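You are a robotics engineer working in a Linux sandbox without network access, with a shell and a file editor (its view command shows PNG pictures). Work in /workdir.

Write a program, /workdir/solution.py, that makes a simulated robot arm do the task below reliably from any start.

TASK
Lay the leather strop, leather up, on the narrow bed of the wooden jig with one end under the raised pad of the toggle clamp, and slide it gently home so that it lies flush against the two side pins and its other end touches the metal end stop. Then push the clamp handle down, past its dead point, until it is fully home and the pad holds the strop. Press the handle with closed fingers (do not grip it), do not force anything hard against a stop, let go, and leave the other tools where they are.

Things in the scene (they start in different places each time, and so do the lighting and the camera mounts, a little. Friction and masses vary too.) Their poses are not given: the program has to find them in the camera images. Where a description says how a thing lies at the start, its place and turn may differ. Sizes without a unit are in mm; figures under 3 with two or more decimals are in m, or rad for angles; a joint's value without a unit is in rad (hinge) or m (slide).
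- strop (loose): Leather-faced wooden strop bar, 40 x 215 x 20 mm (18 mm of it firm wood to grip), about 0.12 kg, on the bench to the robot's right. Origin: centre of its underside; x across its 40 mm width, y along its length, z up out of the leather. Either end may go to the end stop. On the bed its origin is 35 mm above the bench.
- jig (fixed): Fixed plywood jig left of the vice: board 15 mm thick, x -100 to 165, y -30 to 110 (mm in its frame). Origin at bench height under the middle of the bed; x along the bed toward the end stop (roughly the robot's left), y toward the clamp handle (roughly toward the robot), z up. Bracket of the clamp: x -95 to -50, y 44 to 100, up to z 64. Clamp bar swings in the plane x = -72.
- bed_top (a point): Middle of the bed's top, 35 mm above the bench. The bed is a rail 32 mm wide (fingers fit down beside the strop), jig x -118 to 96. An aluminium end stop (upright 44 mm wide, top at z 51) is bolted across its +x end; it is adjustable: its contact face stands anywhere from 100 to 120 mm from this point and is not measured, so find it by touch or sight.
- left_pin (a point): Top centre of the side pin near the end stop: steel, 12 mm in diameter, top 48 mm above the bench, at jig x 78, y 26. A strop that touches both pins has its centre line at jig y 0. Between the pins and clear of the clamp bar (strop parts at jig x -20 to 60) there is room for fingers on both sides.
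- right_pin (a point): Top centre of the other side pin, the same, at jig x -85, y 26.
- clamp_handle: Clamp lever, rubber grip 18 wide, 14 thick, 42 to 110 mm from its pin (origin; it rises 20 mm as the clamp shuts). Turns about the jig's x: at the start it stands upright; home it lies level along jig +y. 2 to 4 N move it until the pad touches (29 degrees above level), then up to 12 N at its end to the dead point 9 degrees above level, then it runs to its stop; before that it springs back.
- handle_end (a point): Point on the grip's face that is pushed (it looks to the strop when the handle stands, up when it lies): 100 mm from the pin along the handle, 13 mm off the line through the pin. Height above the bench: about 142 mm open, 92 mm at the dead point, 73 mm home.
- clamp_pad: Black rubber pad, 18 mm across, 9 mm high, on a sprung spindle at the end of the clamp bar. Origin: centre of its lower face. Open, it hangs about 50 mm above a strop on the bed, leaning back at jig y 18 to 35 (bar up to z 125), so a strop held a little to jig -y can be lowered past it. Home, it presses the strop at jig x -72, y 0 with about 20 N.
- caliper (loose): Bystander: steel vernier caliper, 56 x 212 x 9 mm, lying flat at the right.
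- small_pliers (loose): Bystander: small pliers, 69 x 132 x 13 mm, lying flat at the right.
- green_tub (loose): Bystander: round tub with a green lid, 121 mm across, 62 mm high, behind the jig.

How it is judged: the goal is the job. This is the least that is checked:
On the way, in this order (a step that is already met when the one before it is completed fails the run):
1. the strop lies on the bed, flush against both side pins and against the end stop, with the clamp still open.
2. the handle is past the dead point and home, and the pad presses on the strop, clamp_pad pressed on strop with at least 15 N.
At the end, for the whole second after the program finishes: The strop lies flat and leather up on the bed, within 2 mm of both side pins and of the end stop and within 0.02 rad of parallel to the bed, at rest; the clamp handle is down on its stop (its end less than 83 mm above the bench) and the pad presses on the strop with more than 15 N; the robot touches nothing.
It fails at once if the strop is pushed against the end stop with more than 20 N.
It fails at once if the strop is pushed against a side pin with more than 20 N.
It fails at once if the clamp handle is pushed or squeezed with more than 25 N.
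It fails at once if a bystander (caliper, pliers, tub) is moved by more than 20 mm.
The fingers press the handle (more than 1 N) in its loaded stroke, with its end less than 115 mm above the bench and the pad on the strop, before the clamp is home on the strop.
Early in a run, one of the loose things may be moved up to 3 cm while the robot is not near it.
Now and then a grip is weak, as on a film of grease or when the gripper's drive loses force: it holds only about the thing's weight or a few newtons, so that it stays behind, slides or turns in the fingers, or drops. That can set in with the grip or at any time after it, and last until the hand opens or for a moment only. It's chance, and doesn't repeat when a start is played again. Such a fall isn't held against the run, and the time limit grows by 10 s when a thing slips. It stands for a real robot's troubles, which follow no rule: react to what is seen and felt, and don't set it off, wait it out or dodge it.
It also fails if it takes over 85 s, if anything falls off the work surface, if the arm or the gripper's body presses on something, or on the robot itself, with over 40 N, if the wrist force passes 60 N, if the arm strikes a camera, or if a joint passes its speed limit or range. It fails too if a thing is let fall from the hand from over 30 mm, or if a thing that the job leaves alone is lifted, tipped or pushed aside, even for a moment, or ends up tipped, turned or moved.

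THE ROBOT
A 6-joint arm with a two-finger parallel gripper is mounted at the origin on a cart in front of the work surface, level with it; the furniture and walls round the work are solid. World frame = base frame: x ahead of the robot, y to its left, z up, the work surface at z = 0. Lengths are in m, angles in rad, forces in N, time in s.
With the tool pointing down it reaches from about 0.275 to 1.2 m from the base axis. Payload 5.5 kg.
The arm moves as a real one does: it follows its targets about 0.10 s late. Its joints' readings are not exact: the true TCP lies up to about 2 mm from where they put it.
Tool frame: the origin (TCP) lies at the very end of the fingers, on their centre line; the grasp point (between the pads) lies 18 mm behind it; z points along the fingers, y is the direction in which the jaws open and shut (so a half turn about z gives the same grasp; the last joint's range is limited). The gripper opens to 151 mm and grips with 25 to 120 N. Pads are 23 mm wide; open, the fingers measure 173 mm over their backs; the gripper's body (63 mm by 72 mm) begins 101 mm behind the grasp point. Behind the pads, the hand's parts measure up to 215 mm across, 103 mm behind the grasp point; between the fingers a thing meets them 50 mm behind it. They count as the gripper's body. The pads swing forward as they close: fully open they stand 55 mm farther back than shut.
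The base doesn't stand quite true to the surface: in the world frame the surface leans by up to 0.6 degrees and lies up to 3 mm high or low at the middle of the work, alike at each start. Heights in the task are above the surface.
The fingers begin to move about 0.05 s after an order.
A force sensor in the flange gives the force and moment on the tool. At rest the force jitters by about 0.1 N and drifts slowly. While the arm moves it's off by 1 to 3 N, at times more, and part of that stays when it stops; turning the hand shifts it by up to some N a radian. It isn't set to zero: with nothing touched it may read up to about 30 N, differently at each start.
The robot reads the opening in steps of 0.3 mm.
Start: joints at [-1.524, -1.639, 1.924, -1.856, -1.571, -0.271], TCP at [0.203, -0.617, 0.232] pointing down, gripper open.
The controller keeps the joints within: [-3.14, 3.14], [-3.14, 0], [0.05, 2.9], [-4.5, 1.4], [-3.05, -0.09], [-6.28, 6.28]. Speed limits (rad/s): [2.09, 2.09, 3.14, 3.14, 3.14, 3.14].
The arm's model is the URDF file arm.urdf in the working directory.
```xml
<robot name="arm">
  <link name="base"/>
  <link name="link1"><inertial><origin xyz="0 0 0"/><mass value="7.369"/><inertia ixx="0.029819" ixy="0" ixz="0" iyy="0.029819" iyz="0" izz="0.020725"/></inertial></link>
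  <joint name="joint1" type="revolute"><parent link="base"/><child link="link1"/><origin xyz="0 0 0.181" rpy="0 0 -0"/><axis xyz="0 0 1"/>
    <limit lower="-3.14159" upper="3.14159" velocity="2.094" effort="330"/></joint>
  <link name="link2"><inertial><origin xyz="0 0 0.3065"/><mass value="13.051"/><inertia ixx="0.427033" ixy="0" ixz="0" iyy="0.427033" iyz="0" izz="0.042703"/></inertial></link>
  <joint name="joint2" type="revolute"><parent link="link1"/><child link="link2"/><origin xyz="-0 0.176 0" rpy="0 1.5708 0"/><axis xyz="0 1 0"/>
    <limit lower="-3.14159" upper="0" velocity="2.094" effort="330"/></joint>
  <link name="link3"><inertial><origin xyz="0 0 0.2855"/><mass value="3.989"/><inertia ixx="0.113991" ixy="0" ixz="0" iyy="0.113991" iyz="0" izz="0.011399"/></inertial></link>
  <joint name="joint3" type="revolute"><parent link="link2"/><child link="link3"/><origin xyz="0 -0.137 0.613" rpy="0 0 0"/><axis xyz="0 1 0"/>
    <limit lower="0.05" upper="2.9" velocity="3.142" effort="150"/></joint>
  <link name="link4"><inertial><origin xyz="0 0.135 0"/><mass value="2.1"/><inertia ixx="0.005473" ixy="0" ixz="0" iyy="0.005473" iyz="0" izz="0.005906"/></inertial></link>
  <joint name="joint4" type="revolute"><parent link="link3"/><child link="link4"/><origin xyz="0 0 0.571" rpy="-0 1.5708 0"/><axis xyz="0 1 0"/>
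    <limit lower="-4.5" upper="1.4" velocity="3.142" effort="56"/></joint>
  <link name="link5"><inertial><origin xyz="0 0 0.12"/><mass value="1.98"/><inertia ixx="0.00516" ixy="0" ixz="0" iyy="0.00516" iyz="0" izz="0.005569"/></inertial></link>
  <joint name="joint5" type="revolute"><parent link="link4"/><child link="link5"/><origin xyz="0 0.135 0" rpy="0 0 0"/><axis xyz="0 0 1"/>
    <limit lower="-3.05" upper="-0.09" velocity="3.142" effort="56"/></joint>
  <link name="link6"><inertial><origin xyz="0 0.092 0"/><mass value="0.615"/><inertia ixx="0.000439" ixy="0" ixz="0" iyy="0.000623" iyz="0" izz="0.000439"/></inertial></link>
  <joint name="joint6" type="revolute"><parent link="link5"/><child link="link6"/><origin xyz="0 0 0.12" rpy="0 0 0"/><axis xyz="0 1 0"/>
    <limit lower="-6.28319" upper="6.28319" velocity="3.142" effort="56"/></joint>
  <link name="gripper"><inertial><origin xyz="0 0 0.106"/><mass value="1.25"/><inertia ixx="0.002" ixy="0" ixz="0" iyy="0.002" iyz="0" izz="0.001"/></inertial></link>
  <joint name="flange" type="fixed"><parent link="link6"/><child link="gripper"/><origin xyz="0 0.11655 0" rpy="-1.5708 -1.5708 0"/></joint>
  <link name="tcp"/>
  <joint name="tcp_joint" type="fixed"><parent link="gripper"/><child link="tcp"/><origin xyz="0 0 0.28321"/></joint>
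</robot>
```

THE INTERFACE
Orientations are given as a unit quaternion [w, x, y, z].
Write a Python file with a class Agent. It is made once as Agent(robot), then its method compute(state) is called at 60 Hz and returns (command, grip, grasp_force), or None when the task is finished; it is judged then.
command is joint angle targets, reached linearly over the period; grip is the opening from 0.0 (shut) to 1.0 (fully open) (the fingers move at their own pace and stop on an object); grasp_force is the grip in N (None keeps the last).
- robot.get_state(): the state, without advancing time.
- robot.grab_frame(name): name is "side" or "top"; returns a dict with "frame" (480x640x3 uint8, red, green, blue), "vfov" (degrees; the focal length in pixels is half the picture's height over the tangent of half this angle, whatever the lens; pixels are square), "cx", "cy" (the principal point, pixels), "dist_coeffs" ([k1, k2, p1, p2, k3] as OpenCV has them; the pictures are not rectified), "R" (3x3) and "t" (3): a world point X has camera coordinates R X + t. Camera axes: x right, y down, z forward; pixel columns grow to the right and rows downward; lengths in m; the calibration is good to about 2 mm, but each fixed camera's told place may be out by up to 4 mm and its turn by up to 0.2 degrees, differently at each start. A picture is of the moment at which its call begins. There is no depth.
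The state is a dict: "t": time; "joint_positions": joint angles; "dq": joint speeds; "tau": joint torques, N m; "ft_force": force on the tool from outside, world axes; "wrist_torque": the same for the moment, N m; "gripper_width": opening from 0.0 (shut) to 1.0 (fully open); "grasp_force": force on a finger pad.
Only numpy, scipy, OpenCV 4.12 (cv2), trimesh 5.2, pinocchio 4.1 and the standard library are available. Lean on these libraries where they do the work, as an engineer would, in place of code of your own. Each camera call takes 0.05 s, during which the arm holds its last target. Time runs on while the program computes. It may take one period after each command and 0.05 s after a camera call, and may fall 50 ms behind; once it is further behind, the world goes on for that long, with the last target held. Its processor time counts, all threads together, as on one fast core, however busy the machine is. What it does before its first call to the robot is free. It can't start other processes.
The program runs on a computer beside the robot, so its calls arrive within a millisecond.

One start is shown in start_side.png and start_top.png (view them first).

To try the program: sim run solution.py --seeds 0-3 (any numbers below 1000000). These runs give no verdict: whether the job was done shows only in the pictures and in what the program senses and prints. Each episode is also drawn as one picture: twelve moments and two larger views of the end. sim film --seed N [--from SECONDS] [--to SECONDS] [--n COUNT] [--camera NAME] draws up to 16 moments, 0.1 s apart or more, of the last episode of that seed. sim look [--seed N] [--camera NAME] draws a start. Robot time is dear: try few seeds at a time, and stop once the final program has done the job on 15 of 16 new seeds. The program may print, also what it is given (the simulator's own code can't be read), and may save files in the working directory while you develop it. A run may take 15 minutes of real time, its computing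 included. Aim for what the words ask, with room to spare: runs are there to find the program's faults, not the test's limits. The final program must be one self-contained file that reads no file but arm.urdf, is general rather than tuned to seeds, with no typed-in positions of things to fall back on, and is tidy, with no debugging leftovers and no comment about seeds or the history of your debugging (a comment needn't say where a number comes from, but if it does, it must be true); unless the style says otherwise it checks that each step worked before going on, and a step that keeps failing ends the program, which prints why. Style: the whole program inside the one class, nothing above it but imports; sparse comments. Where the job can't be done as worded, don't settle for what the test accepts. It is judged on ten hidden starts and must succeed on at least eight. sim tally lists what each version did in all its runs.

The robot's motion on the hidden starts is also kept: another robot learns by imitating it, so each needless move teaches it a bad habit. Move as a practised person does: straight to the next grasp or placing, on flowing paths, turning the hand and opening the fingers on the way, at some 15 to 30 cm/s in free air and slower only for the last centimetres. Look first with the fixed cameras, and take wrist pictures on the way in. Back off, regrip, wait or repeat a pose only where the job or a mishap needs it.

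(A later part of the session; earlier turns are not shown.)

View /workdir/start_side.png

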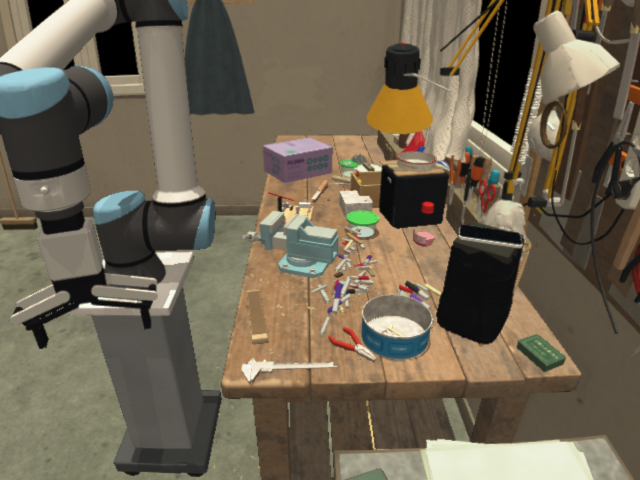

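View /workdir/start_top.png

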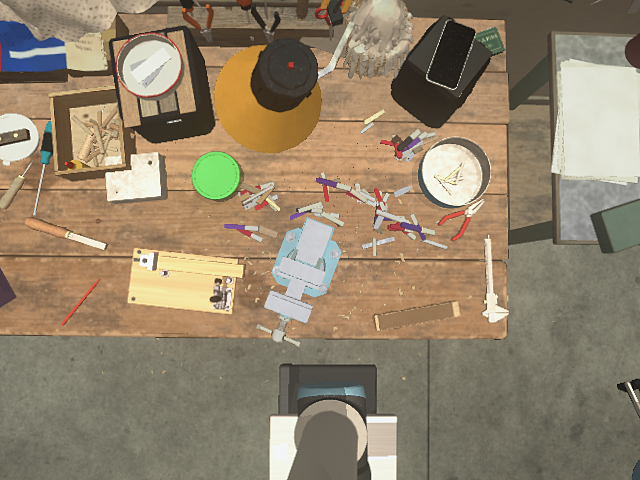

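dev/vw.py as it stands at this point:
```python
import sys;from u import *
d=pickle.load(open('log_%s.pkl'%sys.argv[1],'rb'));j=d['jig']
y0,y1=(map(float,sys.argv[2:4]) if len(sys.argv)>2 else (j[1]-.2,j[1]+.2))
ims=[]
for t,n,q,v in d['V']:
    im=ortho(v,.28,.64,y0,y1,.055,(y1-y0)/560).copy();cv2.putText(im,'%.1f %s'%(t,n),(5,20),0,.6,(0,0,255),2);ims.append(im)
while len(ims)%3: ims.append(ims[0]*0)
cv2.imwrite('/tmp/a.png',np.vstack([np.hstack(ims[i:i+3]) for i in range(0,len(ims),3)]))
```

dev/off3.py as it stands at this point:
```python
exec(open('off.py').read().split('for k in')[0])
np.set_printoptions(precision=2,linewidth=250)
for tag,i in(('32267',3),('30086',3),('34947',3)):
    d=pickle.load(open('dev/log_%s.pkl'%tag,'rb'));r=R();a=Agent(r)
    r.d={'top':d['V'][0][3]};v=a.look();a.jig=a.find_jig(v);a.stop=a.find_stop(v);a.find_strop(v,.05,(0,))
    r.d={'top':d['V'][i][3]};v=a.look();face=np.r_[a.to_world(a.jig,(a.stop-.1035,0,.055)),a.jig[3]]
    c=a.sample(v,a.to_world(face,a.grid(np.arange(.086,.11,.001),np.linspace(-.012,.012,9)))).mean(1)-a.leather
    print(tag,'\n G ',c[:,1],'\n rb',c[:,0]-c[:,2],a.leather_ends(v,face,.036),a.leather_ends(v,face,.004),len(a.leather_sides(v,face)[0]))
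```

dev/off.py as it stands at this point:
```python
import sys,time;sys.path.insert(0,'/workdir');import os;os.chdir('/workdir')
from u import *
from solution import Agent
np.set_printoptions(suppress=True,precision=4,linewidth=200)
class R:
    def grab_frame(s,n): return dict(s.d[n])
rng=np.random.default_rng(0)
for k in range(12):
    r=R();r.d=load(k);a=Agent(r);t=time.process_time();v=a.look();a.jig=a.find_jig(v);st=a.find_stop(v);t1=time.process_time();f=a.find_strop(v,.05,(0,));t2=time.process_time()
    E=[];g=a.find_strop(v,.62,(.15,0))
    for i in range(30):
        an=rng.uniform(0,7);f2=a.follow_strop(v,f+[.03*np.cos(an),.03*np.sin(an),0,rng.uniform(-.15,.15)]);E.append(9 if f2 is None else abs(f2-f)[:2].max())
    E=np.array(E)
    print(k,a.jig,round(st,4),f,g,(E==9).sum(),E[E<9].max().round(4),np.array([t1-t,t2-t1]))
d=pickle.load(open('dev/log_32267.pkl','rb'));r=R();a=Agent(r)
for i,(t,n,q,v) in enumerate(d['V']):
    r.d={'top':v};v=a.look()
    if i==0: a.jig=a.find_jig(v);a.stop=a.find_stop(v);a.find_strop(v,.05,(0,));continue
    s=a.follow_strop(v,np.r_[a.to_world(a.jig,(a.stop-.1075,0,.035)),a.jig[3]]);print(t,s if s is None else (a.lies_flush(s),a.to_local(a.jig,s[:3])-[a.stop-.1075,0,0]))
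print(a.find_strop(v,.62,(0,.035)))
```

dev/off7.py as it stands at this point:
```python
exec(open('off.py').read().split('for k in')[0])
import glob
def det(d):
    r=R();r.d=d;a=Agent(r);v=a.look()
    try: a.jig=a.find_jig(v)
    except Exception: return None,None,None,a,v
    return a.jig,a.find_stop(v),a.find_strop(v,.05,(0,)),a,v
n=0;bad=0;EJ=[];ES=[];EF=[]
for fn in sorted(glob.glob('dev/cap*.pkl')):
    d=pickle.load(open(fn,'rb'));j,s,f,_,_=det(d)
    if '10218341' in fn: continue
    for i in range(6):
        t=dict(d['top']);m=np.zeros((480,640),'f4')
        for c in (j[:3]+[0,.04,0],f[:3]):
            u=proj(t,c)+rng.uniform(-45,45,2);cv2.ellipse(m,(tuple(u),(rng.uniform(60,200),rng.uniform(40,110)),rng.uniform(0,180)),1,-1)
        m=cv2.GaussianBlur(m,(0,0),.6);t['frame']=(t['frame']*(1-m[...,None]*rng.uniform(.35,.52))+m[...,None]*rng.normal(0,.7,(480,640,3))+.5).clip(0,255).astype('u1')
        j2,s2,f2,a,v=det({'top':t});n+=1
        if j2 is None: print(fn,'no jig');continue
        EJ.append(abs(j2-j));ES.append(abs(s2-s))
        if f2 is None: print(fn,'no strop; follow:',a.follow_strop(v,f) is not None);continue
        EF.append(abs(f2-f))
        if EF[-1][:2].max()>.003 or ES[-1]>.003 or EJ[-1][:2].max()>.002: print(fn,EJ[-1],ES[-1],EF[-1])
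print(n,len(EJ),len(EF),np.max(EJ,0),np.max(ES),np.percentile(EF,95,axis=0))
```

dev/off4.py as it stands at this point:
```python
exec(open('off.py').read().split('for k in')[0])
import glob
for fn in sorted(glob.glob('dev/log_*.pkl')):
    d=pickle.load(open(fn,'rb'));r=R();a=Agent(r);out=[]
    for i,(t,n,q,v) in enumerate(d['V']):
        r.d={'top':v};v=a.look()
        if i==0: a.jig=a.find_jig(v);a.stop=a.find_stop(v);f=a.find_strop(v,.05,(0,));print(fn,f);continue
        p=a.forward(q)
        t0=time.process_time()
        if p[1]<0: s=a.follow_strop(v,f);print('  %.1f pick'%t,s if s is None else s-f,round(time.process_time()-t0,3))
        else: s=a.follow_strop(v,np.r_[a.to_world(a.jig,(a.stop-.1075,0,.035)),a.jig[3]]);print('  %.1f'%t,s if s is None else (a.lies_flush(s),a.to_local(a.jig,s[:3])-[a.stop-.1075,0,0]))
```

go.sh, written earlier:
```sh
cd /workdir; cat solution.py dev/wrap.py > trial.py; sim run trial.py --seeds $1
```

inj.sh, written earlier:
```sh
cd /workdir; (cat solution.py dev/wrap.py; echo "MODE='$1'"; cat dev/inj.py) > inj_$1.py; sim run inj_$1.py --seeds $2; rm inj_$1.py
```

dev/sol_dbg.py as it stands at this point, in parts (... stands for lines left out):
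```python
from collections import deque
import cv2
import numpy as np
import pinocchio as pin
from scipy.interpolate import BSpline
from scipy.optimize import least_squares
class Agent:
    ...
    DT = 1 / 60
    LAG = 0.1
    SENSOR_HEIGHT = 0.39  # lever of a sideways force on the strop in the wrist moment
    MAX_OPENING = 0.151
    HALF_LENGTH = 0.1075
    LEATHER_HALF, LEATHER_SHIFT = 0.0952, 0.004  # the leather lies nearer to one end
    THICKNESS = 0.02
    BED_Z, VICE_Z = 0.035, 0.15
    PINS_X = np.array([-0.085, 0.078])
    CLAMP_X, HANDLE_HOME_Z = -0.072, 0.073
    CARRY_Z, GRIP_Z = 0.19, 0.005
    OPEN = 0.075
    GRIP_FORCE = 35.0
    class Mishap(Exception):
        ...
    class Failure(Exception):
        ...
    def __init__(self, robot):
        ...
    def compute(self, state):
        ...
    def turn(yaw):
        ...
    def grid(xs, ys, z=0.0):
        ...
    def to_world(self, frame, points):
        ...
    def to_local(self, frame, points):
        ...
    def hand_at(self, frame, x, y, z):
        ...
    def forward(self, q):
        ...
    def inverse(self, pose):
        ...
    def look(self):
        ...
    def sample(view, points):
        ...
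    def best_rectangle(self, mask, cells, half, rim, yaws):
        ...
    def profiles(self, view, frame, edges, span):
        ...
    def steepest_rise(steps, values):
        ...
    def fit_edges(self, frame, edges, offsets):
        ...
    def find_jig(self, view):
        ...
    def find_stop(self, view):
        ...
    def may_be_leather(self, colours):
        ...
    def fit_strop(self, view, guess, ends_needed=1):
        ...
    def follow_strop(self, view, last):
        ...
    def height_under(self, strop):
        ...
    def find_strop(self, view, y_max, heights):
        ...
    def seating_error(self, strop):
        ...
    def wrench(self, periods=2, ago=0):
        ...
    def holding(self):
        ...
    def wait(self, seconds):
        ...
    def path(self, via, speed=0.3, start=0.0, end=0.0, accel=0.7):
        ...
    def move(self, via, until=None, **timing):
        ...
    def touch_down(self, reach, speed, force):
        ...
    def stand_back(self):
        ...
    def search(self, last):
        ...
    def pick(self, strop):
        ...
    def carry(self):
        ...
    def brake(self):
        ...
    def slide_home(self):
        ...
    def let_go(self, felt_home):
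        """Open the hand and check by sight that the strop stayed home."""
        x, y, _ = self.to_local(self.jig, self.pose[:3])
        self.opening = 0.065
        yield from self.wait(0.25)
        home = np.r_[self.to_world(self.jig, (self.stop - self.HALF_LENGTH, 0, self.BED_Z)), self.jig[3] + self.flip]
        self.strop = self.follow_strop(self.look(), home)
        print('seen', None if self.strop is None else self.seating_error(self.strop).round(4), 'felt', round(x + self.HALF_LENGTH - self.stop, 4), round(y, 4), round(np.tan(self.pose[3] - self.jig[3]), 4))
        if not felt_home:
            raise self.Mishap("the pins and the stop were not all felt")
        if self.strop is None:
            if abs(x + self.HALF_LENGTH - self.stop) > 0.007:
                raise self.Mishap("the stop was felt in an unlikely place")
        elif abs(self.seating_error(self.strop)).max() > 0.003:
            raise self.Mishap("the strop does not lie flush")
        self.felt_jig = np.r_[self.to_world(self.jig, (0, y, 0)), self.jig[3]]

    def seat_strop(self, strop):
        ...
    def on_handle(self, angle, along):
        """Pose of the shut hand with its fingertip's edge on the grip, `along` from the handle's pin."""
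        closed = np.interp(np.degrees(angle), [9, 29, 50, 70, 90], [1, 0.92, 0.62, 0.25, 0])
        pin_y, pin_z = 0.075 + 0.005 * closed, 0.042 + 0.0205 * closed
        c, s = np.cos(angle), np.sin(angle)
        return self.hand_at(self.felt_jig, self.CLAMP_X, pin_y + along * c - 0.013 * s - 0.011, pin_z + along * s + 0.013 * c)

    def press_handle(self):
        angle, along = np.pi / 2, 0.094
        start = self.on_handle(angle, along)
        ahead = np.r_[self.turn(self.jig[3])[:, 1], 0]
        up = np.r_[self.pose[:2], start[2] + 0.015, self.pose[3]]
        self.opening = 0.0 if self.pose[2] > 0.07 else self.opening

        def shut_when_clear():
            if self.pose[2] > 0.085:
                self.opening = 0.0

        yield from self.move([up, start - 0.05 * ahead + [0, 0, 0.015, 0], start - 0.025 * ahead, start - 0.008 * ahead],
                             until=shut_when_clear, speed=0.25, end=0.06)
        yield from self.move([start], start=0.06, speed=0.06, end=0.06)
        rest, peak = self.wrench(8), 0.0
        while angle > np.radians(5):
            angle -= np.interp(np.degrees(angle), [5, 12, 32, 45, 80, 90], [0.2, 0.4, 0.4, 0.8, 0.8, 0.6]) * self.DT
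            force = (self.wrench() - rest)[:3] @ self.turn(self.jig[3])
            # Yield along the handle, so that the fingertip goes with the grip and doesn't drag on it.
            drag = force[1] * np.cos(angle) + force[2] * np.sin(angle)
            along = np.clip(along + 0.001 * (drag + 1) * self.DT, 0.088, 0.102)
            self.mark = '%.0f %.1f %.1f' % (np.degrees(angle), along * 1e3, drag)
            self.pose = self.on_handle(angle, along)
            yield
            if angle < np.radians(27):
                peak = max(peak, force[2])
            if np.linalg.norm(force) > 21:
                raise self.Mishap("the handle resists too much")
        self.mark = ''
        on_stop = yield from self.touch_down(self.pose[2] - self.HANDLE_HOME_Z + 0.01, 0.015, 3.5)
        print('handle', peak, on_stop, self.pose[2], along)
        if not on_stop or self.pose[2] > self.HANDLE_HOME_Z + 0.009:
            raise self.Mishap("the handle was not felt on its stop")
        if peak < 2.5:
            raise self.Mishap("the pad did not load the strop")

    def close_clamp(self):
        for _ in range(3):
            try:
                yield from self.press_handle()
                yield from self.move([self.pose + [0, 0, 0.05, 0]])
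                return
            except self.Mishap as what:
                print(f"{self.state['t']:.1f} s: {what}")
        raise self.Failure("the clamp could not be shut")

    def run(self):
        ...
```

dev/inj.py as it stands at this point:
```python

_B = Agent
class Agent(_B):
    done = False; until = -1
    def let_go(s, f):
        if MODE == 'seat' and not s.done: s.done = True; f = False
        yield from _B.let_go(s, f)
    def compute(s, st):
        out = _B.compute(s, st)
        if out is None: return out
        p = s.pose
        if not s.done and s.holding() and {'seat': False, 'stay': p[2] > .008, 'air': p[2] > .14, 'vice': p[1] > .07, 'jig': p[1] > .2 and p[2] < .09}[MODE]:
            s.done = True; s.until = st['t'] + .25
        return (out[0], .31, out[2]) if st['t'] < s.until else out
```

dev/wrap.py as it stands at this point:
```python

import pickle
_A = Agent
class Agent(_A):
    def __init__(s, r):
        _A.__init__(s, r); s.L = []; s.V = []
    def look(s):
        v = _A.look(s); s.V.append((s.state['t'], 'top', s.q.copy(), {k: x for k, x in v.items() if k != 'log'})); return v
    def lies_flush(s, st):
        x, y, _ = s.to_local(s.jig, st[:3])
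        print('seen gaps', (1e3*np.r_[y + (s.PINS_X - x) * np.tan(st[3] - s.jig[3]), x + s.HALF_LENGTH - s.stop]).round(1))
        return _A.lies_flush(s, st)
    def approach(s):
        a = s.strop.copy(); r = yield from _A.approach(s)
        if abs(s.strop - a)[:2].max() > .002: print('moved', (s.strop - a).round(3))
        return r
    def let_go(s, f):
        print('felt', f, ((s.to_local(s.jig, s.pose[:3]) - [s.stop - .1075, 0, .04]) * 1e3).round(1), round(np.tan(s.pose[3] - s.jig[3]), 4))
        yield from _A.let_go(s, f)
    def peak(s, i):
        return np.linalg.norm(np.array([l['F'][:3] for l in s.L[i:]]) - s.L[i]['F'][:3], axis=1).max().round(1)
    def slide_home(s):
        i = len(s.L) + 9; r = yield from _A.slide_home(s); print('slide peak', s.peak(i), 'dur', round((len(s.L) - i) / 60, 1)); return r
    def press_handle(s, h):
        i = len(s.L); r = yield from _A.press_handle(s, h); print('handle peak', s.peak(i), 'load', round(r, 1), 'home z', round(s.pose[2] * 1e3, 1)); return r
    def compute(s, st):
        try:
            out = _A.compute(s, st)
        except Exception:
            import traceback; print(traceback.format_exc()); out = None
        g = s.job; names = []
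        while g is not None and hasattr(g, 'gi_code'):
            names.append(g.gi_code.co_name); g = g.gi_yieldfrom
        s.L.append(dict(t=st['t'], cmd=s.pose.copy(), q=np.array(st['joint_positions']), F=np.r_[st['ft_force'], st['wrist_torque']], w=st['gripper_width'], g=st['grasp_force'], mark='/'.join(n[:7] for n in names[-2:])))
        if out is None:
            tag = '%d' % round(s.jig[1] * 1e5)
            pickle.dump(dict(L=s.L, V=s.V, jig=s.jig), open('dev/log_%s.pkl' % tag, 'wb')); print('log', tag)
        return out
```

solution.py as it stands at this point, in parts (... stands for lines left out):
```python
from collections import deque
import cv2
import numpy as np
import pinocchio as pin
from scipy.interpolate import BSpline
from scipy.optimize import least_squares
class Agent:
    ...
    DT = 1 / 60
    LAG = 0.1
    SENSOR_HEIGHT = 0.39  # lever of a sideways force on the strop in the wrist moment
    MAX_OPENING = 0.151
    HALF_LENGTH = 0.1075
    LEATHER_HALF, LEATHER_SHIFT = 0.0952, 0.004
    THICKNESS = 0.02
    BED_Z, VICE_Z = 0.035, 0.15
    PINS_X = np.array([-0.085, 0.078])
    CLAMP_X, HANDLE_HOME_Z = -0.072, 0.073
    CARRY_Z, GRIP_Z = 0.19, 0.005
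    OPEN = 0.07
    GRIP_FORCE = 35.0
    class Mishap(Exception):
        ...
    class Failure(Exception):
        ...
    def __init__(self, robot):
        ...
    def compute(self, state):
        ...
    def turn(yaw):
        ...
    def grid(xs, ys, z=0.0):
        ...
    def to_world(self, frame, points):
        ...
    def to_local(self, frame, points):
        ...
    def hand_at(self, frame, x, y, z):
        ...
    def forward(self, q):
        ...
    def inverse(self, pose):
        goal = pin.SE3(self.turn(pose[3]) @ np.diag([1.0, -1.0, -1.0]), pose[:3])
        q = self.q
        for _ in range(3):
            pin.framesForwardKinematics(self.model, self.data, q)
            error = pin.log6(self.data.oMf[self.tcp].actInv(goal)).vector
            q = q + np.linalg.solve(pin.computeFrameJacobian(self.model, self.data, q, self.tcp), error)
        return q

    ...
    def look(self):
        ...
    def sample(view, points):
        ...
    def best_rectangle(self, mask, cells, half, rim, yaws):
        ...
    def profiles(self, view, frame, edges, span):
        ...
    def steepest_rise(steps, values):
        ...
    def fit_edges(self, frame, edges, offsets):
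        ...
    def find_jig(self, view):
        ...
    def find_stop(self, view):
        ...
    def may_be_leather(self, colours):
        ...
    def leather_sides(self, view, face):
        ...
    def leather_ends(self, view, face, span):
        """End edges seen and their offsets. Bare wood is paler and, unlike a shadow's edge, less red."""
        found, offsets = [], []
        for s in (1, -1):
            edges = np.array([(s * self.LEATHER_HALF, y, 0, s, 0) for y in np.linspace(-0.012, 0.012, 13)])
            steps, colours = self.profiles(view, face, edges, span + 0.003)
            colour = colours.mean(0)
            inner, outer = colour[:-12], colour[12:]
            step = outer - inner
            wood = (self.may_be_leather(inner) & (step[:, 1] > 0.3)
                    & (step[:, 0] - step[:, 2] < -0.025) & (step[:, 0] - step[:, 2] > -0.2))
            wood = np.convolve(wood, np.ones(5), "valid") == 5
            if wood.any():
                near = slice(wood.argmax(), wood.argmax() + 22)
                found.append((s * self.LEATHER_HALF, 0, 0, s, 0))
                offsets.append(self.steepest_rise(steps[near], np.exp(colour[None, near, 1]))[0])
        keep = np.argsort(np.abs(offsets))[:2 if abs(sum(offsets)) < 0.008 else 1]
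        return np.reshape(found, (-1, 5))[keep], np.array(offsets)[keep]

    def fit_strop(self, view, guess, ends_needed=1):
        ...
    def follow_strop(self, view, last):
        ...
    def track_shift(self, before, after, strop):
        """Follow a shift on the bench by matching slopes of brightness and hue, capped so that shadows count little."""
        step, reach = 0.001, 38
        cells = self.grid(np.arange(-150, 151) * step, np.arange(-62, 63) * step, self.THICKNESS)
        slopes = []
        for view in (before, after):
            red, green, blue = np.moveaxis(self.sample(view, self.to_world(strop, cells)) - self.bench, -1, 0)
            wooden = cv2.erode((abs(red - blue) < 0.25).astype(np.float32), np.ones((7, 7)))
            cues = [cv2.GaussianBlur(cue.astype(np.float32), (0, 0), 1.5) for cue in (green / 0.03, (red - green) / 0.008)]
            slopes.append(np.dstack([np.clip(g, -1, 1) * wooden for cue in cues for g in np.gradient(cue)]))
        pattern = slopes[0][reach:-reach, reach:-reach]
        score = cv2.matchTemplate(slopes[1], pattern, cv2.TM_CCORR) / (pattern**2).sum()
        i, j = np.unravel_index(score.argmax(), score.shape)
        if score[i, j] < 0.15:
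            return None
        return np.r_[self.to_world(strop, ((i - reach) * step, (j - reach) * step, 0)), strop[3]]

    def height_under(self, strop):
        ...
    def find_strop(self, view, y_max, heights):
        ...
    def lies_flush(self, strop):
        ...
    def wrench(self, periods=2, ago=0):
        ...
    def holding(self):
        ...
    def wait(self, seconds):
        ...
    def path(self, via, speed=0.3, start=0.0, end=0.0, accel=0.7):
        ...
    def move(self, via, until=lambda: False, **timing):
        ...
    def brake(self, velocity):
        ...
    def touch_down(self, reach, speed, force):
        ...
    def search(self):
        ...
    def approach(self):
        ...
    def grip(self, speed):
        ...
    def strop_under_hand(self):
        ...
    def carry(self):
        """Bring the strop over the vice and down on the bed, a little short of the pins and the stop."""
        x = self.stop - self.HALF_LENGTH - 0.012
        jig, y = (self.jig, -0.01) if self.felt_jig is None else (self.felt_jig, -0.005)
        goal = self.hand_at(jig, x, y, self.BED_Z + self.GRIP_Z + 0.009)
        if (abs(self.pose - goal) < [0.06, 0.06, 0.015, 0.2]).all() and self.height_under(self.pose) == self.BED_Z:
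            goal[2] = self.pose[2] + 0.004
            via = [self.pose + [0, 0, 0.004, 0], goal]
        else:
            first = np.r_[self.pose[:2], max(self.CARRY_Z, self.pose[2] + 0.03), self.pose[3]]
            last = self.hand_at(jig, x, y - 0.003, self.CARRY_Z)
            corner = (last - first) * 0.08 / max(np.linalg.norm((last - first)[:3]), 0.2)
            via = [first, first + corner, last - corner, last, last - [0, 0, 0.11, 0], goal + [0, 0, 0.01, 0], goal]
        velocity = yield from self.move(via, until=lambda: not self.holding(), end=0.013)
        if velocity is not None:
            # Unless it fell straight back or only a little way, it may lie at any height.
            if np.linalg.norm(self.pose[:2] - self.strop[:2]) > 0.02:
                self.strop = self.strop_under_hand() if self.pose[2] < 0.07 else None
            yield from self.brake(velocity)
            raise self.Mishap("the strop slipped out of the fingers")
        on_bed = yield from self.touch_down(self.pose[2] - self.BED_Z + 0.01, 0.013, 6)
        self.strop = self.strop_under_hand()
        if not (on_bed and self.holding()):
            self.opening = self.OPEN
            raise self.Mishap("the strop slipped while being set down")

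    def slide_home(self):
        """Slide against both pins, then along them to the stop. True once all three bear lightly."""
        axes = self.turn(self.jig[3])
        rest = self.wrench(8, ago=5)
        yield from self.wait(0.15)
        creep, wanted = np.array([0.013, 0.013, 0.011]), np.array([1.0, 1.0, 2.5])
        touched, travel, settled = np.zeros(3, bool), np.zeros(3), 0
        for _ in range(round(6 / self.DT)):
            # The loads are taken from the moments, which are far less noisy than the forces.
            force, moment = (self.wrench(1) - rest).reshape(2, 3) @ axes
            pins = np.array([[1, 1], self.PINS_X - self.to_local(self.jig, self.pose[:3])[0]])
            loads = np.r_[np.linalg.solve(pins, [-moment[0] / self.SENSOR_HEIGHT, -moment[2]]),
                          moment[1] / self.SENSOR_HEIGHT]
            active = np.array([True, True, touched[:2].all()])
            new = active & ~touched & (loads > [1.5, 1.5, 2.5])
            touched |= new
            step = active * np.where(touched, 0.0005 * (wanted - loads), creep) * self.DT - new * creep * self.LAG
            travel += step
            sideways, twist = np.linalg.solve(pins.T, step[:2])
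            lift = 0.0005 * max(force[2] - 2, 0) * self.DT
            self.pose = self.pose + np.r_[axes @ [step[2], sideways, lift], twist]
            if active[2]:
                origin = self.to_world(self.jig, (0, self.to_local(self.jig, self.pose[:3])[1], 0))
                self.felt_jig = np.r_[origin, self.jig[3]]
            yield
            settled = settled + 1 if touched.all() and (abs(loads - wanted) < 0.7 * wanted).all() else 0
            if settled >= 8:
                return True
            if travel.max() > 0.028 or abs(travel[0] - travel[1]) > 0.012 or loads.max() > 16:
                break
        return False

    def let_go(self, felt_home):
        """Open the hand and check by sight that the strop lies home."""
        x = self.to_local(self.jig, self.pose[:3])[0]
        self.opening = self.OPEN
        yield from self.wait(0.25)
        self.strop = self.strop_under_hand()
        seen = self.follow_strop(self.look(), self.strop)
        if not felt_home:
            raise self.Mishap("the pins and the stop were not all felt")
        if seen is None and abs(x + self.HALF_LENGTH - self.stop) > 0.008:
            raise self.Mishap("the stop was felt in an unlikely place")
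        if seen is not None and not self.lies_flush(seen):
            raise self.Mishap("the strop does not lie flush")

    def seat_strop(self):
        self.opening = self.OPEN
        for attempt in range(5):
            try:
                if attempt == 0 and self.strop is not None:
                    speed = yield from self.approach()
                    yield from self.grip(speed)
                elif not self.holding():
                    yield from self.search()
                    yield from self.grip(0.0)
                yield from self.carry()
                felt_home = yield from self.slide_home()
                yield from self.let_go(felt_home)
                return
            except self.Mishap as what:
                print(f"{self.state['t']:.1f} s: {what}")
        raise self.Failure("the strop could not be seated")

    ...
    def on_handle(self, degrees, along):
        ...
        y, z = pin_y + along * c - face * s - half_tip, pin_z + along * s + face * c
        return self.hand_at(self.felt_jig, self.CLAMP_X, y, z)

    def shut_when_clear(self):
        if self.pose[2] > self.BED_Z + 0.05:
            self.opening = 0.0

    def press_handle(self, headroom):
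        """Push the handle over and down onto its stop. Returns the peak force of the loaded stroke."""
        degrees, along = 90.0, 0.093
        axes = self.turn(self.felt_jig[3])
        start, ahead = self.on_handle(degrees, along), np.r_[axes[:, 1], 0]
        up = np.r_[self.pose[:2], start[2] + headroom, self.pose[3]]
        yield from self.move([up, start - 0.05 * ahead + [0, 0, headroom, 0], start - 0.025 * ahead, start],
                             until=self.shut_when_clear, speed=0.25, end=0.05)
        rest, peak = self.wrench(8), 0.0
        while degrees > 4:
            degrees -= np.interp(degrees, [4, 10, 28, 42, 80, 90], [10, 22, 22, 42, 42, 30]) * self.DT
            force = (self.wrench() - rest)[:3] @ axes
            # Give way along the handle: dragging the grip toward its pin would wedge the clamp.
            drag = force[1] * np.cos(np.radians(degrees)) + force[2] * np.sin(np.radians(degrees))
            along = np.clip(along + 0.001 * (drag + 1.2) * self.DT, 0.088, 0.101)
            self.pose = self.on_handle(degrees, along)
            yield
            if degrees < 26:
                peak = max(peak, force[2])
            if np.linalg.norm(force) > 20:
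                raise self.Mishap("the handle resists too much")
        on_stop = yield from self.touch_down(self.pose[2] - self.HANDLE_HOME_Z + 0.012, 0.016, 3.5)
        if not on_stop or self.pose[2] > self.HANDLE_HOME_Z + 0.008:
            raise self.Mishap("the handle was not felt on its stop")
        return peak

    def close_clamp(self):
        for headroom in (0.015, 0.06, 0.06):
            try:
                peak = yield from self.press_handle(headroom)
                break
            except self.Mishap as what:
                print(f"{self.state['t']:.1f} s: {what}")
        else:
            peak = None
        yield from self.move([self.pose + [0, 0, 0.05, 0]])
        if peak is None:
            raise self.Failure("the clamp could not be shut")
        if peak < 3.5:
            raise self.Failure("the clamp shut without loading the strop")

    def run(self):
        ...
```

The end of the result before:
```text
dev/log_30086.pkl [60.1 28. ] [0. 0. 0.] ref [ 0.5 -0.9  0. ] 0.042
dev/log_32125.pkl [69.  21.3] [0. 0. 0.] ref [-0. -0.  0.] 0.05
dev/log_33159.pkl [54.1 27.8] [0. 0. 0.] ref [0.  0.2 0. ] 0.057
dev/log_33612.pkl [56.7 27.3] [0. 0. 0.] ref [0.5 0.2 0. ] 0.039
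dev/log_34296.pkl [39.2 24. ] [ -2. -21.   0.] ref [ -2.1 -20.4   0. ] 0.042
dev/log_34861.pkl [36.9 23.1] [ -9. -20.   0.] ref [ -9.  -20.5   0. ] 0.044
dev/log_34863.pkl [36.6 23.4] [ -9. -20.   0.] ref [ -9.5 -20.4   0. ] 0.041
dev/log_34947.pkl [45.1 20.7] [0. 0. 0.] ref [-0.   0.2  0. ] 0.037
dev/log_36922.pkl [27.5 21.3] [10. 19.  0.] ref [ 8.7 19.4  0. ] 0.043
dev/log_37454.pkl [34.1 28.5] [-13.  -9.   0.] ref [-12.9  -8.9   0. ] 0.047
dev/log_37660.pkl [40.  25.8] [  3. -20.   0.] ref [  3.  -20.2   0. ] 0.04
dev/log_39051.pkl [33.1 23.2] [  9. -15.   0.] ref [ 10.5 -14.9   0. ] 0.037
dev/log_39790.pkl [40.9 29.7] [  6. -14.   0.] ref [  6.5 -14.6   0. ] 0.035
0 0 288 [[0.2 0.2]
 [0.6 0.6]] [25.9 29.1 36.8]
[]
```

```bash
cd /workdir; python3 - <<'E'
s=open('solution.py').read()
def rep(a,b):
    global s
    assert s.count(a)==1,a
    s=s.replace(a,b)
rep("score[i, j] < 0.15","score[i, j] < 0.2")
rep('"""Follow a shift on the bench by matching slopes of brightness and hue, capped so that shadows count little."""','"""Follow a shift by matching slopes of brightness and hue, capped so that shadows count little."""')
rep("""            cues = [cv2.GaussianBlur(cue.astype(np.float32), (0, 0), 1.5) for cue in (green / 0.03, (red - green) / 0.008)]
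""","""            cues = [cv2.GaussianBlur(np.float32(cue), (0, 0), 1.5) for cue in (green / 0.03, (red - green) / 0.008)]
""")
open('solution.py','w').write(s)
E
awk 'length>121{print FILENAME": "FNR}' solution.py; sim run solution.py --seeds 300-307 | grep -v drawn
```

```text
seed 300: ran (19.21 s, 1.09 s of it while the program computed)
  peaks (forces smoothed over 0.04 s; joint_speed as a share of its limit): {'wrist_N': 10.82, 'joint_speed': 0.33}
  printed:
    The strop is seated and clamped.
seed 301: ran (18.23 s, 0.62 s of it while the program computed)
  peaks (forces smoothed over 0.04 s; joint_speed as a share of its limit): {'wrist_N': 12.41, 'joint_speed': 0.31}
  printed:
    The strop is seated and clamped.
seed 302: ran (18.7 s, 0.73 s of it while the program computed)
  peaks (forces smoothed over 0.04 s; joint_speed as a share of its limit): {'wrist_N': 42.53, 'joint_speed': 0.35}
  printed:
    12.5 s: the strop does not lie flush
    14.5 s: the hand bumped into something
    15.0 s: the hand bumped into something
    15.5 s: the hand bumped into something
    17.4 s: the strop does not lie flush
    Giving up: the strop could not be seated
seed 303: ran (19.33 s, 0.7 s of it while the program computed)
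  peaks (forces smoothed over 0.04 s; joint_speed as a share of its limit): {'wrist_N': 10.24, 'joint_speed': 0.29}
  printed:
    The strop is seated and clamped.
seed 304: ran (18.58 s, 0.45 s of it while the program computed)
  peaks (forces smoothed over 0.04 s; joint_speed as a share of its limit): {'wrist_N': 11.97, 'joint_speed': 0.29}
  printed:
    The strop is seated and clamped.
seed 305: ran (19.1 s, 0.52 s of it while the program computed)
  peaks (forces smoothed over 0.04 s; joint_speed as a share of its limit): {'wrist_N': 11.25, 'joint_speed': 0.33}
  printed:
    The strop is seated and clamped.
seed 306: ran (18.53 s, 0.33 s of it while the program computed)
  peaks (forces smoothed over 0.04 s; joint_speed as a share of its limit): {'wrist_N': 13.37, 'joint_speed': 0.29}
  printed:
    The strop is seated and clamped.
seed 307: ran (18.8 s, 0.38 s of it while the program computed)
  peaks (forces smoothed over 0.04 s; joint_speed as a share of its limit): {'wrist_N': 12.09, 'joint_speed': 0.32}
  printed:
    The strop is seated and clamped.
8 run
```

```bash
cd /workdir; sim film --seed 302 --from 5.5 --to 17.4 --n 6 --camera top; cp $(ls -t pics/part*302.png | head -1) /tmp/d.png; cp $(ls -t pics/film*_302.png | head -1) /tmp/e.png; bash dev/go.sh 302
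```

View /tmp/e.png

```text
picture: /workdir/pics/part_4_302.png
seed 302: ran (16.73 s, 0.15 s of it while the program computed)
  peaks (forces smoothed over 0.04 s; joint_speed as a share of its limit): {'wrist_N': 28.28, 'joint_speed': 0.35}
  printed:
    moved [-0.019 -0.023  0.     0.   ]
    slide peak 7.8 dur 3.2
    felt True [ 3.5  5.1 -3.4] -0.0011
    seen gaps [  1.4   0.7 -18. ]
    11.9 s: the strop does not lie flush
    13.9 s: the hand bumped into something
    14.4 s: the hand bumped into something
    14.9 s: the hand bumped into something
    15.4 s: the hand bumped into something
    Giving up: the strop could not be seated
    log 33154
seed 302 drawn, picture: /workdir/pics/film_78_302.png
1 run
```

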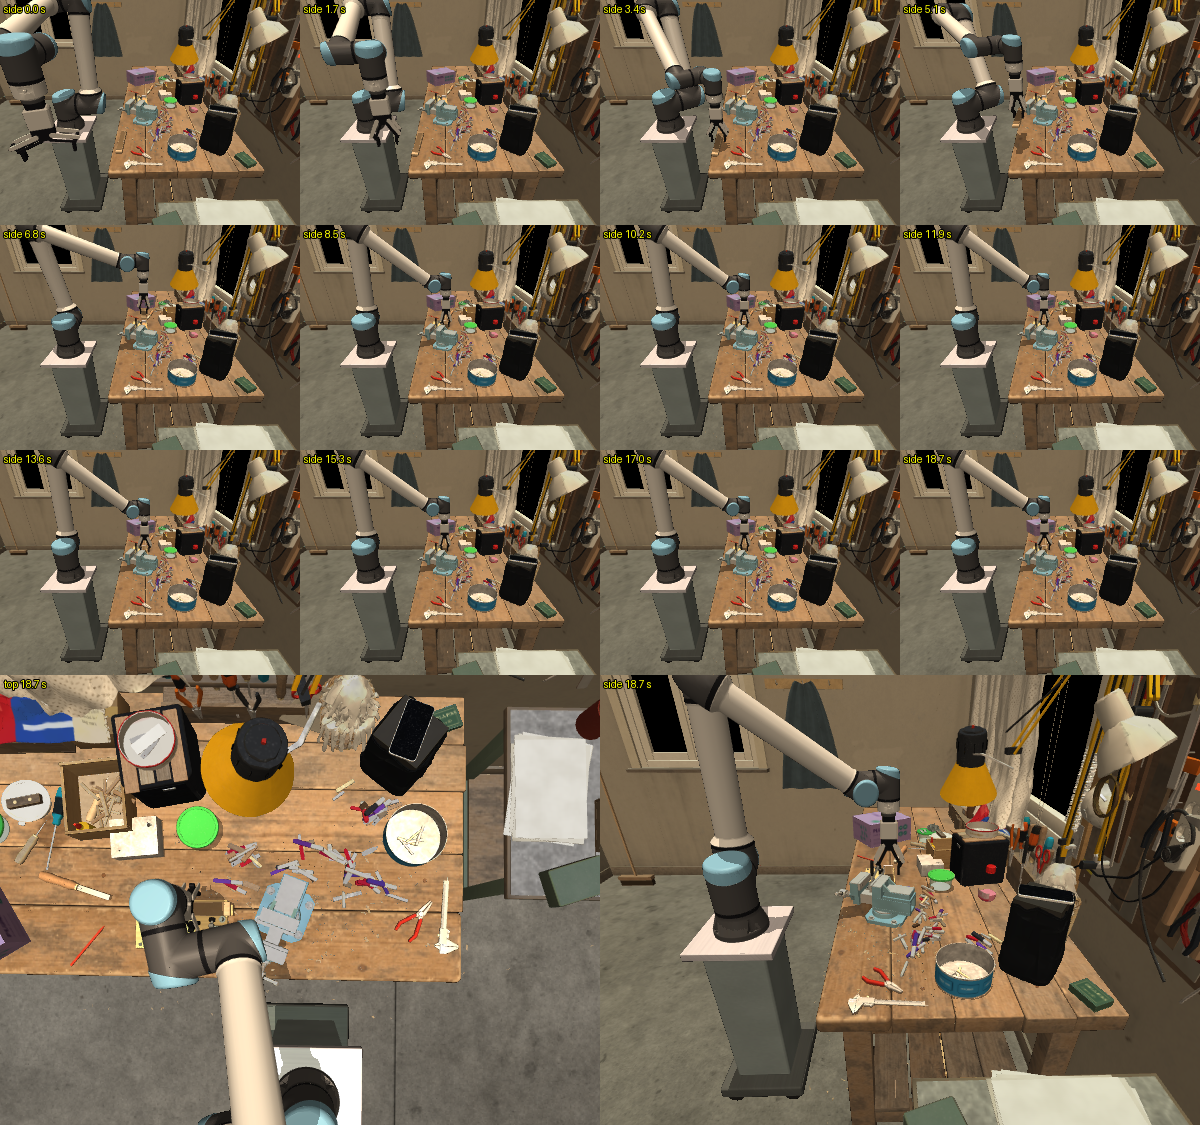

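```bash
cd /workdir/dev; python3 vw.py 33154; cat > off3.py <<'E'
exec(open('off.py').read().split('for k in')[0])
np.set_printoptions(precision=2,linewidth=250)
d=pickle.load(open('dev/log_33154.pkl','rb'));r=R();a=Agent(r)
r.d={'top':d['V'][0][3]};v=a.look();a.jig=a.find_jig(v);a.stop=a.find_stop(v);print(a.stop*1e3)
r.d={'top':d['V'][2][3]};v=a.look();face=np.r_[a.to_world(a.jig,(a.stop-.1035,0,.055)),a.jig[3]]
c=a.sample(v,a.to_world(face,a.grid(-np.arange(.081,.13,.002),np.linspace(-.012,.012,9)))).mean(1)-a.bench
print(c[:,1],'\n',c[:,0]-c[:,2])
E
python3 off3.py
```

View /tmp/a.png

```text
104.00000000000001
[-0.1  -0.1  -0.11 -0.11 -0.12 -0.15 -0.17  0.29  0.47  0.46  0.44  0.44  0.45  0.42  0.06 -0.59  0.1   0.43  0.51  0.16 -0.59 -0.67 -0.49 -0.3  -0.19] 
 [-0.01 -0.01 -0.01 -0.01  0.    0.01 -0.04 -0.16 -0.22 -0.22 -0.21 -0.2  -0.21 -0.17 -0.12 -0.07  0.01 -0.11 -0.14 -0.05  0.07 -0.03 -0.08 -0.07 -0.05]
```

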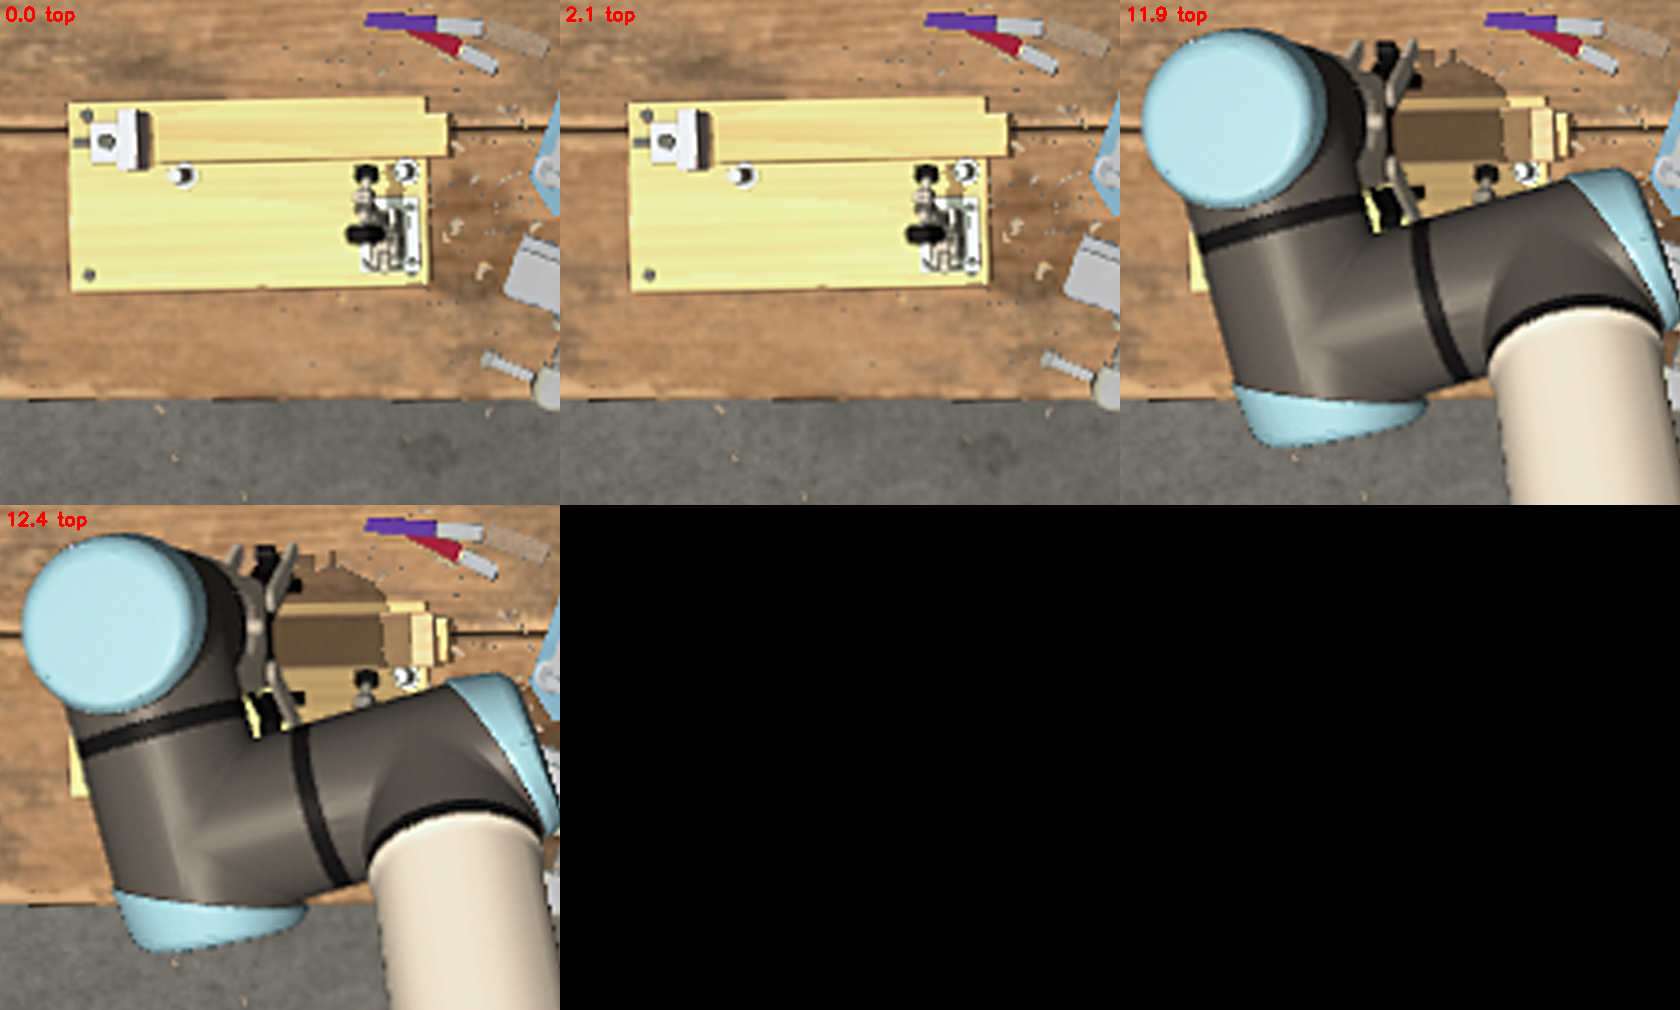

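```bash
cd /workdir; python3 - <<'E'
s=open('solution.py').read()
def rep(a,b):
    global s
    assert s.count(a)==1,a
    s=s.replace(a,b)
rep("""            steps, colours = self.profiles(view, face, edges, span + 0.003)
            colour = colours.mean(0)
            inner, outer = colour[:-12], colour[12:]
            step = outer - inner
            wood = (self.may_be_leather(inner) & (step[:, 1] > 0.3)
""","""            steps, colours = self.profiles(view, face, edges, span + 0.007)
            colour = colours.mean(0)
            inner, step = colour[8:-12], colour[20:] - colour[8:-12]
            even = abs(inner - colour[:-20])[:, 1] < 0.25
            wood = (self.may_be_leather(inner) & even & (step[:, 1] > 0.3)
""")
rep("step[:, 2] > -0.2))","step[:, 2] > -0.33))")
rep("slice(wood.argmax(), wood.argmax() + 22)","slice(wood.argmax() + 8, wood.argmax() + 30)")
rep("""            goal[2] = self.pose[2] + 0.004
            via = [self.pose + [0, 0, 0.004, 0], goal]
""","""            # Already on the bed: only ease it up and away from the stop, leaving the rest to touch.
            via = [self.hand_at(jig, *(self.to_local(jig, self.pose[:3]) + [-0.005, -0.001, 0.004]))]
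""")
rep("""        for _ in range(round(6 / self.DT)):
""","""        x, y, _ = self.to_local(self.jig, self.pose[:3])
        reach = np.maximum([-y, -y, self.stop - self.HALF_LENGTH - x], 0.005) + 0.016
        for _ in range(round(8 / self.DT)):
""")
rep("if travel.max() > 0.028 or","if (travel > reach).any() or")
a=s.index("    def let_go");b=s.index("    def seat_strop")
s=s[:a]+'''    def let_go(self, felt_home):
        """Open the hand and check by sight that the strop lies home."""
        self.opening = self.OPEN
        self.strop = self.strop_under_hand()
        if not felt_home:
            raise self.Mishap("the pins and the stop were not all felt")
        yield from self.wait(0.25)
        seen = self.follow_strop(self.look(), self.strop)
        if seen is None:
            likely = abs(self.to_local(self.jig, self.pose[:3])[0] + self.HALF_LENGTH - self.stop) < 0.01
        else:
            likely = self.lies_flush(seen)
        if not likely:
            # The hand hides half of the strop; only a full view may overrule what was felt.
            self.strop = None
            yield from self.search()
            if not self.lies_flush(self.strop):
                raise self.Mishap("the strop does not lie flush")

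'''+s[b:]
rep("def press_handle(self, headroom):","def press_handle(self):")
rep("""        up = np.r_[self.pose[:2], start[2] + headroom, self.pose[3]]
""","""        headroom = 0.015 if self.pose[2] < 0.055 else 0.07  # unless it starts at the bed, the way crosses the handle
        up = np.r_[self.pose[:2], start[2] + headroom, self.pose[3]]
""")
rep("for headroom in (0.015, 0.06, 0.06):","for _ in range(3):")
rep("self.press_handle(headroom)","self.press_handle()")
open('solution.py','w').write(s)
E
sed -i 's/def press_handle(s, h)/def press_handle(s)/; s/_A.press_handle(s, h)/_A.press_handle(s)/' dev/wrap.py
python3 - <<'E'
s=open('/workdir/dev/inj.py').read()
s=s.replace("    def compute(s, st):","    def lies_flush(s, st):\n        r = _B.lies_flush(s, st)\n        if MODE == 'doubt' and not s.done: s.done = True; return False\n        return r\n    def compute(s, st):").replace("'seat': False,","'seat': False, 'doubt': False,")
open('/workdir/dev/inj.py','w').write(s)
E
cd dev; python3 off.py | cut -c1-110; python3 off7.py; python3 off4.py | grep -v pick | cut -c1-75; cd ..; bash dev/inj.sh seat 302;  bash dev/inj.sh doubt 5
```

```text
0 [0.4965 0.3227 0.     1.621 ] 0.114 [ 0.4135 -0.1404  0.      1.2454] [ 0.4135 -0.1404  0.      1.2454] 0 0.
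1 [0.551  0.3905 0.     1.4883] 0.1025 [ 0.5089 -0.1717  0.      1.6128] [ 0.5089 -0.1717  0.      1.6128] 0 0
2 [0.4654 0.3486 0.     1.5934] 0.104 [ 0.4925 -0.2337  0.      1.6258] [ 0.4925 -0.2337  0.      1.6258] 0 0.
3 [0.4887 0.3316 0.     1.6071] 0.118 [ 0.4163 -0.1991  0.      1.3403] [ 0.4163 -0.1991  0.      1.3403] 0 0.
4 [0.5483 0.3212 0.     1.4408] 0.113 [ 0.4508 -0.2355  0.      1.8775] [ 0.4508 -0.2355  0.      1.8775] 0 0.
5 [0.5298 0.3494 0.     1.5038] 0.1025 [ 0.4102 -0.1612  0.      1.6312] [ 0.4102 -0.1612  0.      1.6312] 0 0
6 [0.5267 0.3009 0.     1.5333] 0.12 [ 0.4947 -0.2312  0.      1.1327] [ 0.4947 -0.2312  0.      1.1327] 0 0.0
7 [0.5386 0.3361 0.     1.4893] 0.1075 [ 0.4383 -0.2071  0.      0.9297] [ 0.4383 -0.2071  0.      0.9297] 0 0
8 [0.5493 0.3979 0.     1.6539] 0.1185 [ 0.4492 -0.2038  0.      1.3826] [ 0.4492 -0.2038  0.      1.3826] 0 0
9 [0.509  0.3153 0.     1.6606] 0.118 [ 0.4237 -0.239   0.      1.3809] [ 0.4237 -0.239   0.      1.3809] 0 0.
10 [0.4942 0.3476 0.     1.4264] 0.1045 [ 0.4449 -0.2186  0.      1.0425] [ 0.4449 -0.2186  0.      1.0425] 0 
11 [0.5283 0.3766 0.     1.6208] 0.118 [ 0.489  -0.235   0.      1.8375] [ 0.489  -0.235   0.      1.8375] 0 0
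15.6333 (np.True_, array([ 0.0005, -0.0004,  0.035 ]))
17.1 (np.True_, array([0.0005, 0.0002, 0.035 ]))
25.0833 (np.True_, array([-0.0005,  0.    ,  0.035 ]))
None
dev/cap04.pkl [0.     0.     0.     0.0001] 0.0 [0.0025 0.0076 0.     3.1427]
dev/cap06.pkl no strop; follow: False
dev/cap4048422.pkl [0.     0.     0.     0.0001] 0.0 [0.0048 0.0013 0.     0.0664]
dev/cap8995981.pkl [0.     0.     0.     0.0004] 0.010000000000000009 [0.0001 0.     0.     0.0033]
dev/cap8995981.pkl no strop; follow: True
210 210 208 [0.0001 0.0002 0.     0.0015] 0.010000000000000009 [0.0005 0.0003 0.     0.0062]
dev/log_30086.pkl [ 0.4947 -0.2312  0.      1.1327]
  11.5 (np.True_, array([ 0.0005, -0.0006,  0.035 ]))
  17.3 (np.True_, array([0.0005, 0.0003, 0.035 ]))
dev/log_32125.pkl [ 0.4508 -0.2355  0.      1.8775]
  13.5 (np.True_, array([ 0.    , -0.0006,  0.035 ]))
  14.1 (np.True_, array([-0.    , -0.0005,  0.035 ]))
  18.2 (np.True_, array([ 0.    , -0.0006,  0.035 ]))
  23.9 (np.True_, array([-0.001 ,  0.0003,  0.035 ]))
dev/log_32267.pkl [ 0.4135 -0.1404  0.      1.2454]
  15.6 (np.True_, array([ 0.0005, -0.0004,  0.035 ]))
  17.1 (np.True_, array([0.0005, 0.0002, 0.035 ]))
  25.1 (np.True_, array([-0.0005,  0.    ,  0.035 ]))
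dev/log_33154.pkl [ 0.3967 -0.1972  0.      1.5229]
  11.9 (np.True_, array([0.0005, 0.0012, 0.035 ]))
  12.4 (np.True_, array([0.0005, 0.0009, 0.035 ]))
dev/log_33159.pkl [ 0.4163 -0.1991  0.      1.3403]
  11.2 (np.True_, array([-0.001 ,  0.0004,  0.035 ]))
  17.0 (np.True_, array([-0.001 ,  0.0007,  0.035 ]))
dev/log_33612.pkl [ 0.4383 -0.2071  0.      0.9297]
  14.5 (np.True_, array([-0.0005,  0.0007,  0.035 ]))
  20.3 (np.True_, array([-0.0005, -0.0001,  0.035 ]))
dev/log_34296.pkl [ 0.4951 -0.1467  0.      1.8457]
  15.2 (np.True_, array([ 0.0005, -0.0001,  0.035 ]))
  21.0 (np.True_, array([0.0005, 0.0007, 0.035 ]))
dev/log_34861.pkl [ 0.4925 -0.2337  0.      1.6258]
  13.1 (np.True_, array([-0.0005, -0.0008,  0.035 ]))
  18.9 (np.True_, array([-0.0005, -0.0005,  0.035 ]))
dev/log_34863.pkl [ 0.4925 -0.2337  0.      1.6258]
  11.6 (np.True_, array([-0.0005, -0.0008,  0.035 ]))
  12.1 (np.True_, array([-0.0005, -0.0008,  0.035 ]))
  17.9 (np.False_, array([-0.0369,  0.0016,  0.035 ]))
  18.4 (np.False_, array([-0.0369,  0.0017,  0.035 ]))
  22.7 None
  23.3 None
  27.6 None
  28.1 None
  32.5 None
dev/log_34947.pkl [ 0.4102 -0.1612  0.      1.6312]
  11.4 (np.True_, array([-0.    , -0.0006,  0.035 ]))
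  17.2 (np.True_, array([-0.0005, -0.0006,  0.035 ]))
dev/log_36922.pkl [ 0.4355 -0.1351  0.      1.8702]
  14.6 (np.True_, array([-0.001 ,  0.0003,  0.035 ]))
  20.4 (np.True_, array([-0.001 , -0.0002,  0.035 ]))
dev/log_37454.pkl [ 0.3961 -0.211   0.      1.4086]
  11.2 None
  17.0 (np.True_, array([-0.0008,  0.0004,  0.035 ]))
dev/log_37660.pkl [ 0.489  -0.235   0.      1.8375]
  9.7 None
dev/log_39051.pkl [ 0.5089 -0.1717  0.      1.6128]
  11.7 (np.True_, array([-0.0005,  0.0001,  0.035 ]))
  27.2 (np.True_, array([-0.0005,  0.0004,  0.035 ]))
dev/log_39790.pkl [ 0.4492 -0.2038  0.      1.3826]
  7.7 None
  16.2 (np.True_, array([0.0005, 0.0003, 0.035 ]))
  22.1 (np.True_, array([-0.0005,  0.0003,  0.035 ]))
seed 302: ran (22.75 s, 0.18 s of it while the program computed)
  peaks (forces smoothed over 0.04 s; joint_speed as a share of its limit): {'wrist_N': 11.98, 'joint_speed': 0.35}
  printed:
    moved [-0.019 -0.023  0.     0.   ]
    slide peak 8.8 dur 3.2
    felt False [ 4.   5.  -3.4] -0.0014
    11.7 s: the pins and the stop were not all felt
    slide peak 15.2 dur 1.8
    felt True [ 3.2  5.1 -0.7] -0.0012
    seen gaps [0.9 2.6 0.7]
    handle peak 10.5 load 11.0 home z 72.1
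    seen gaps [0.6 1.1 0.2]
    The strop is seated and clamped.
    log 33154
seed 302 drawn, picture: /workdir/pics/film_79_302.png
1 run
seed 5: ran (24.2 s, 0.37 s of it while the program computed)
  peaks (forces smoothed over 0.04 s; joint_speed as a share of its limit): {'wrist_N': 11.44, 'joint_speed': 0.34}
  printed:
    4.0 s: the strop slipped out of the fingers
    slide peak 3.6 dur 2.9
    felt True [ 3.9 -1.3 -9.2] 0.007
    seen gaps [-0.4  0.  -0.1]
    seen gaps [-0.9 -0.4 -0.6]
    handle peak 10.0 load 10.9 home z 71.6
    seen gaps [-0.8 -0.1 -0.6]
    The strop is seated and clamped.
    log 34943
seed 5 drawn, picture: /workdir/pics/film_80_5.png
1 run
```

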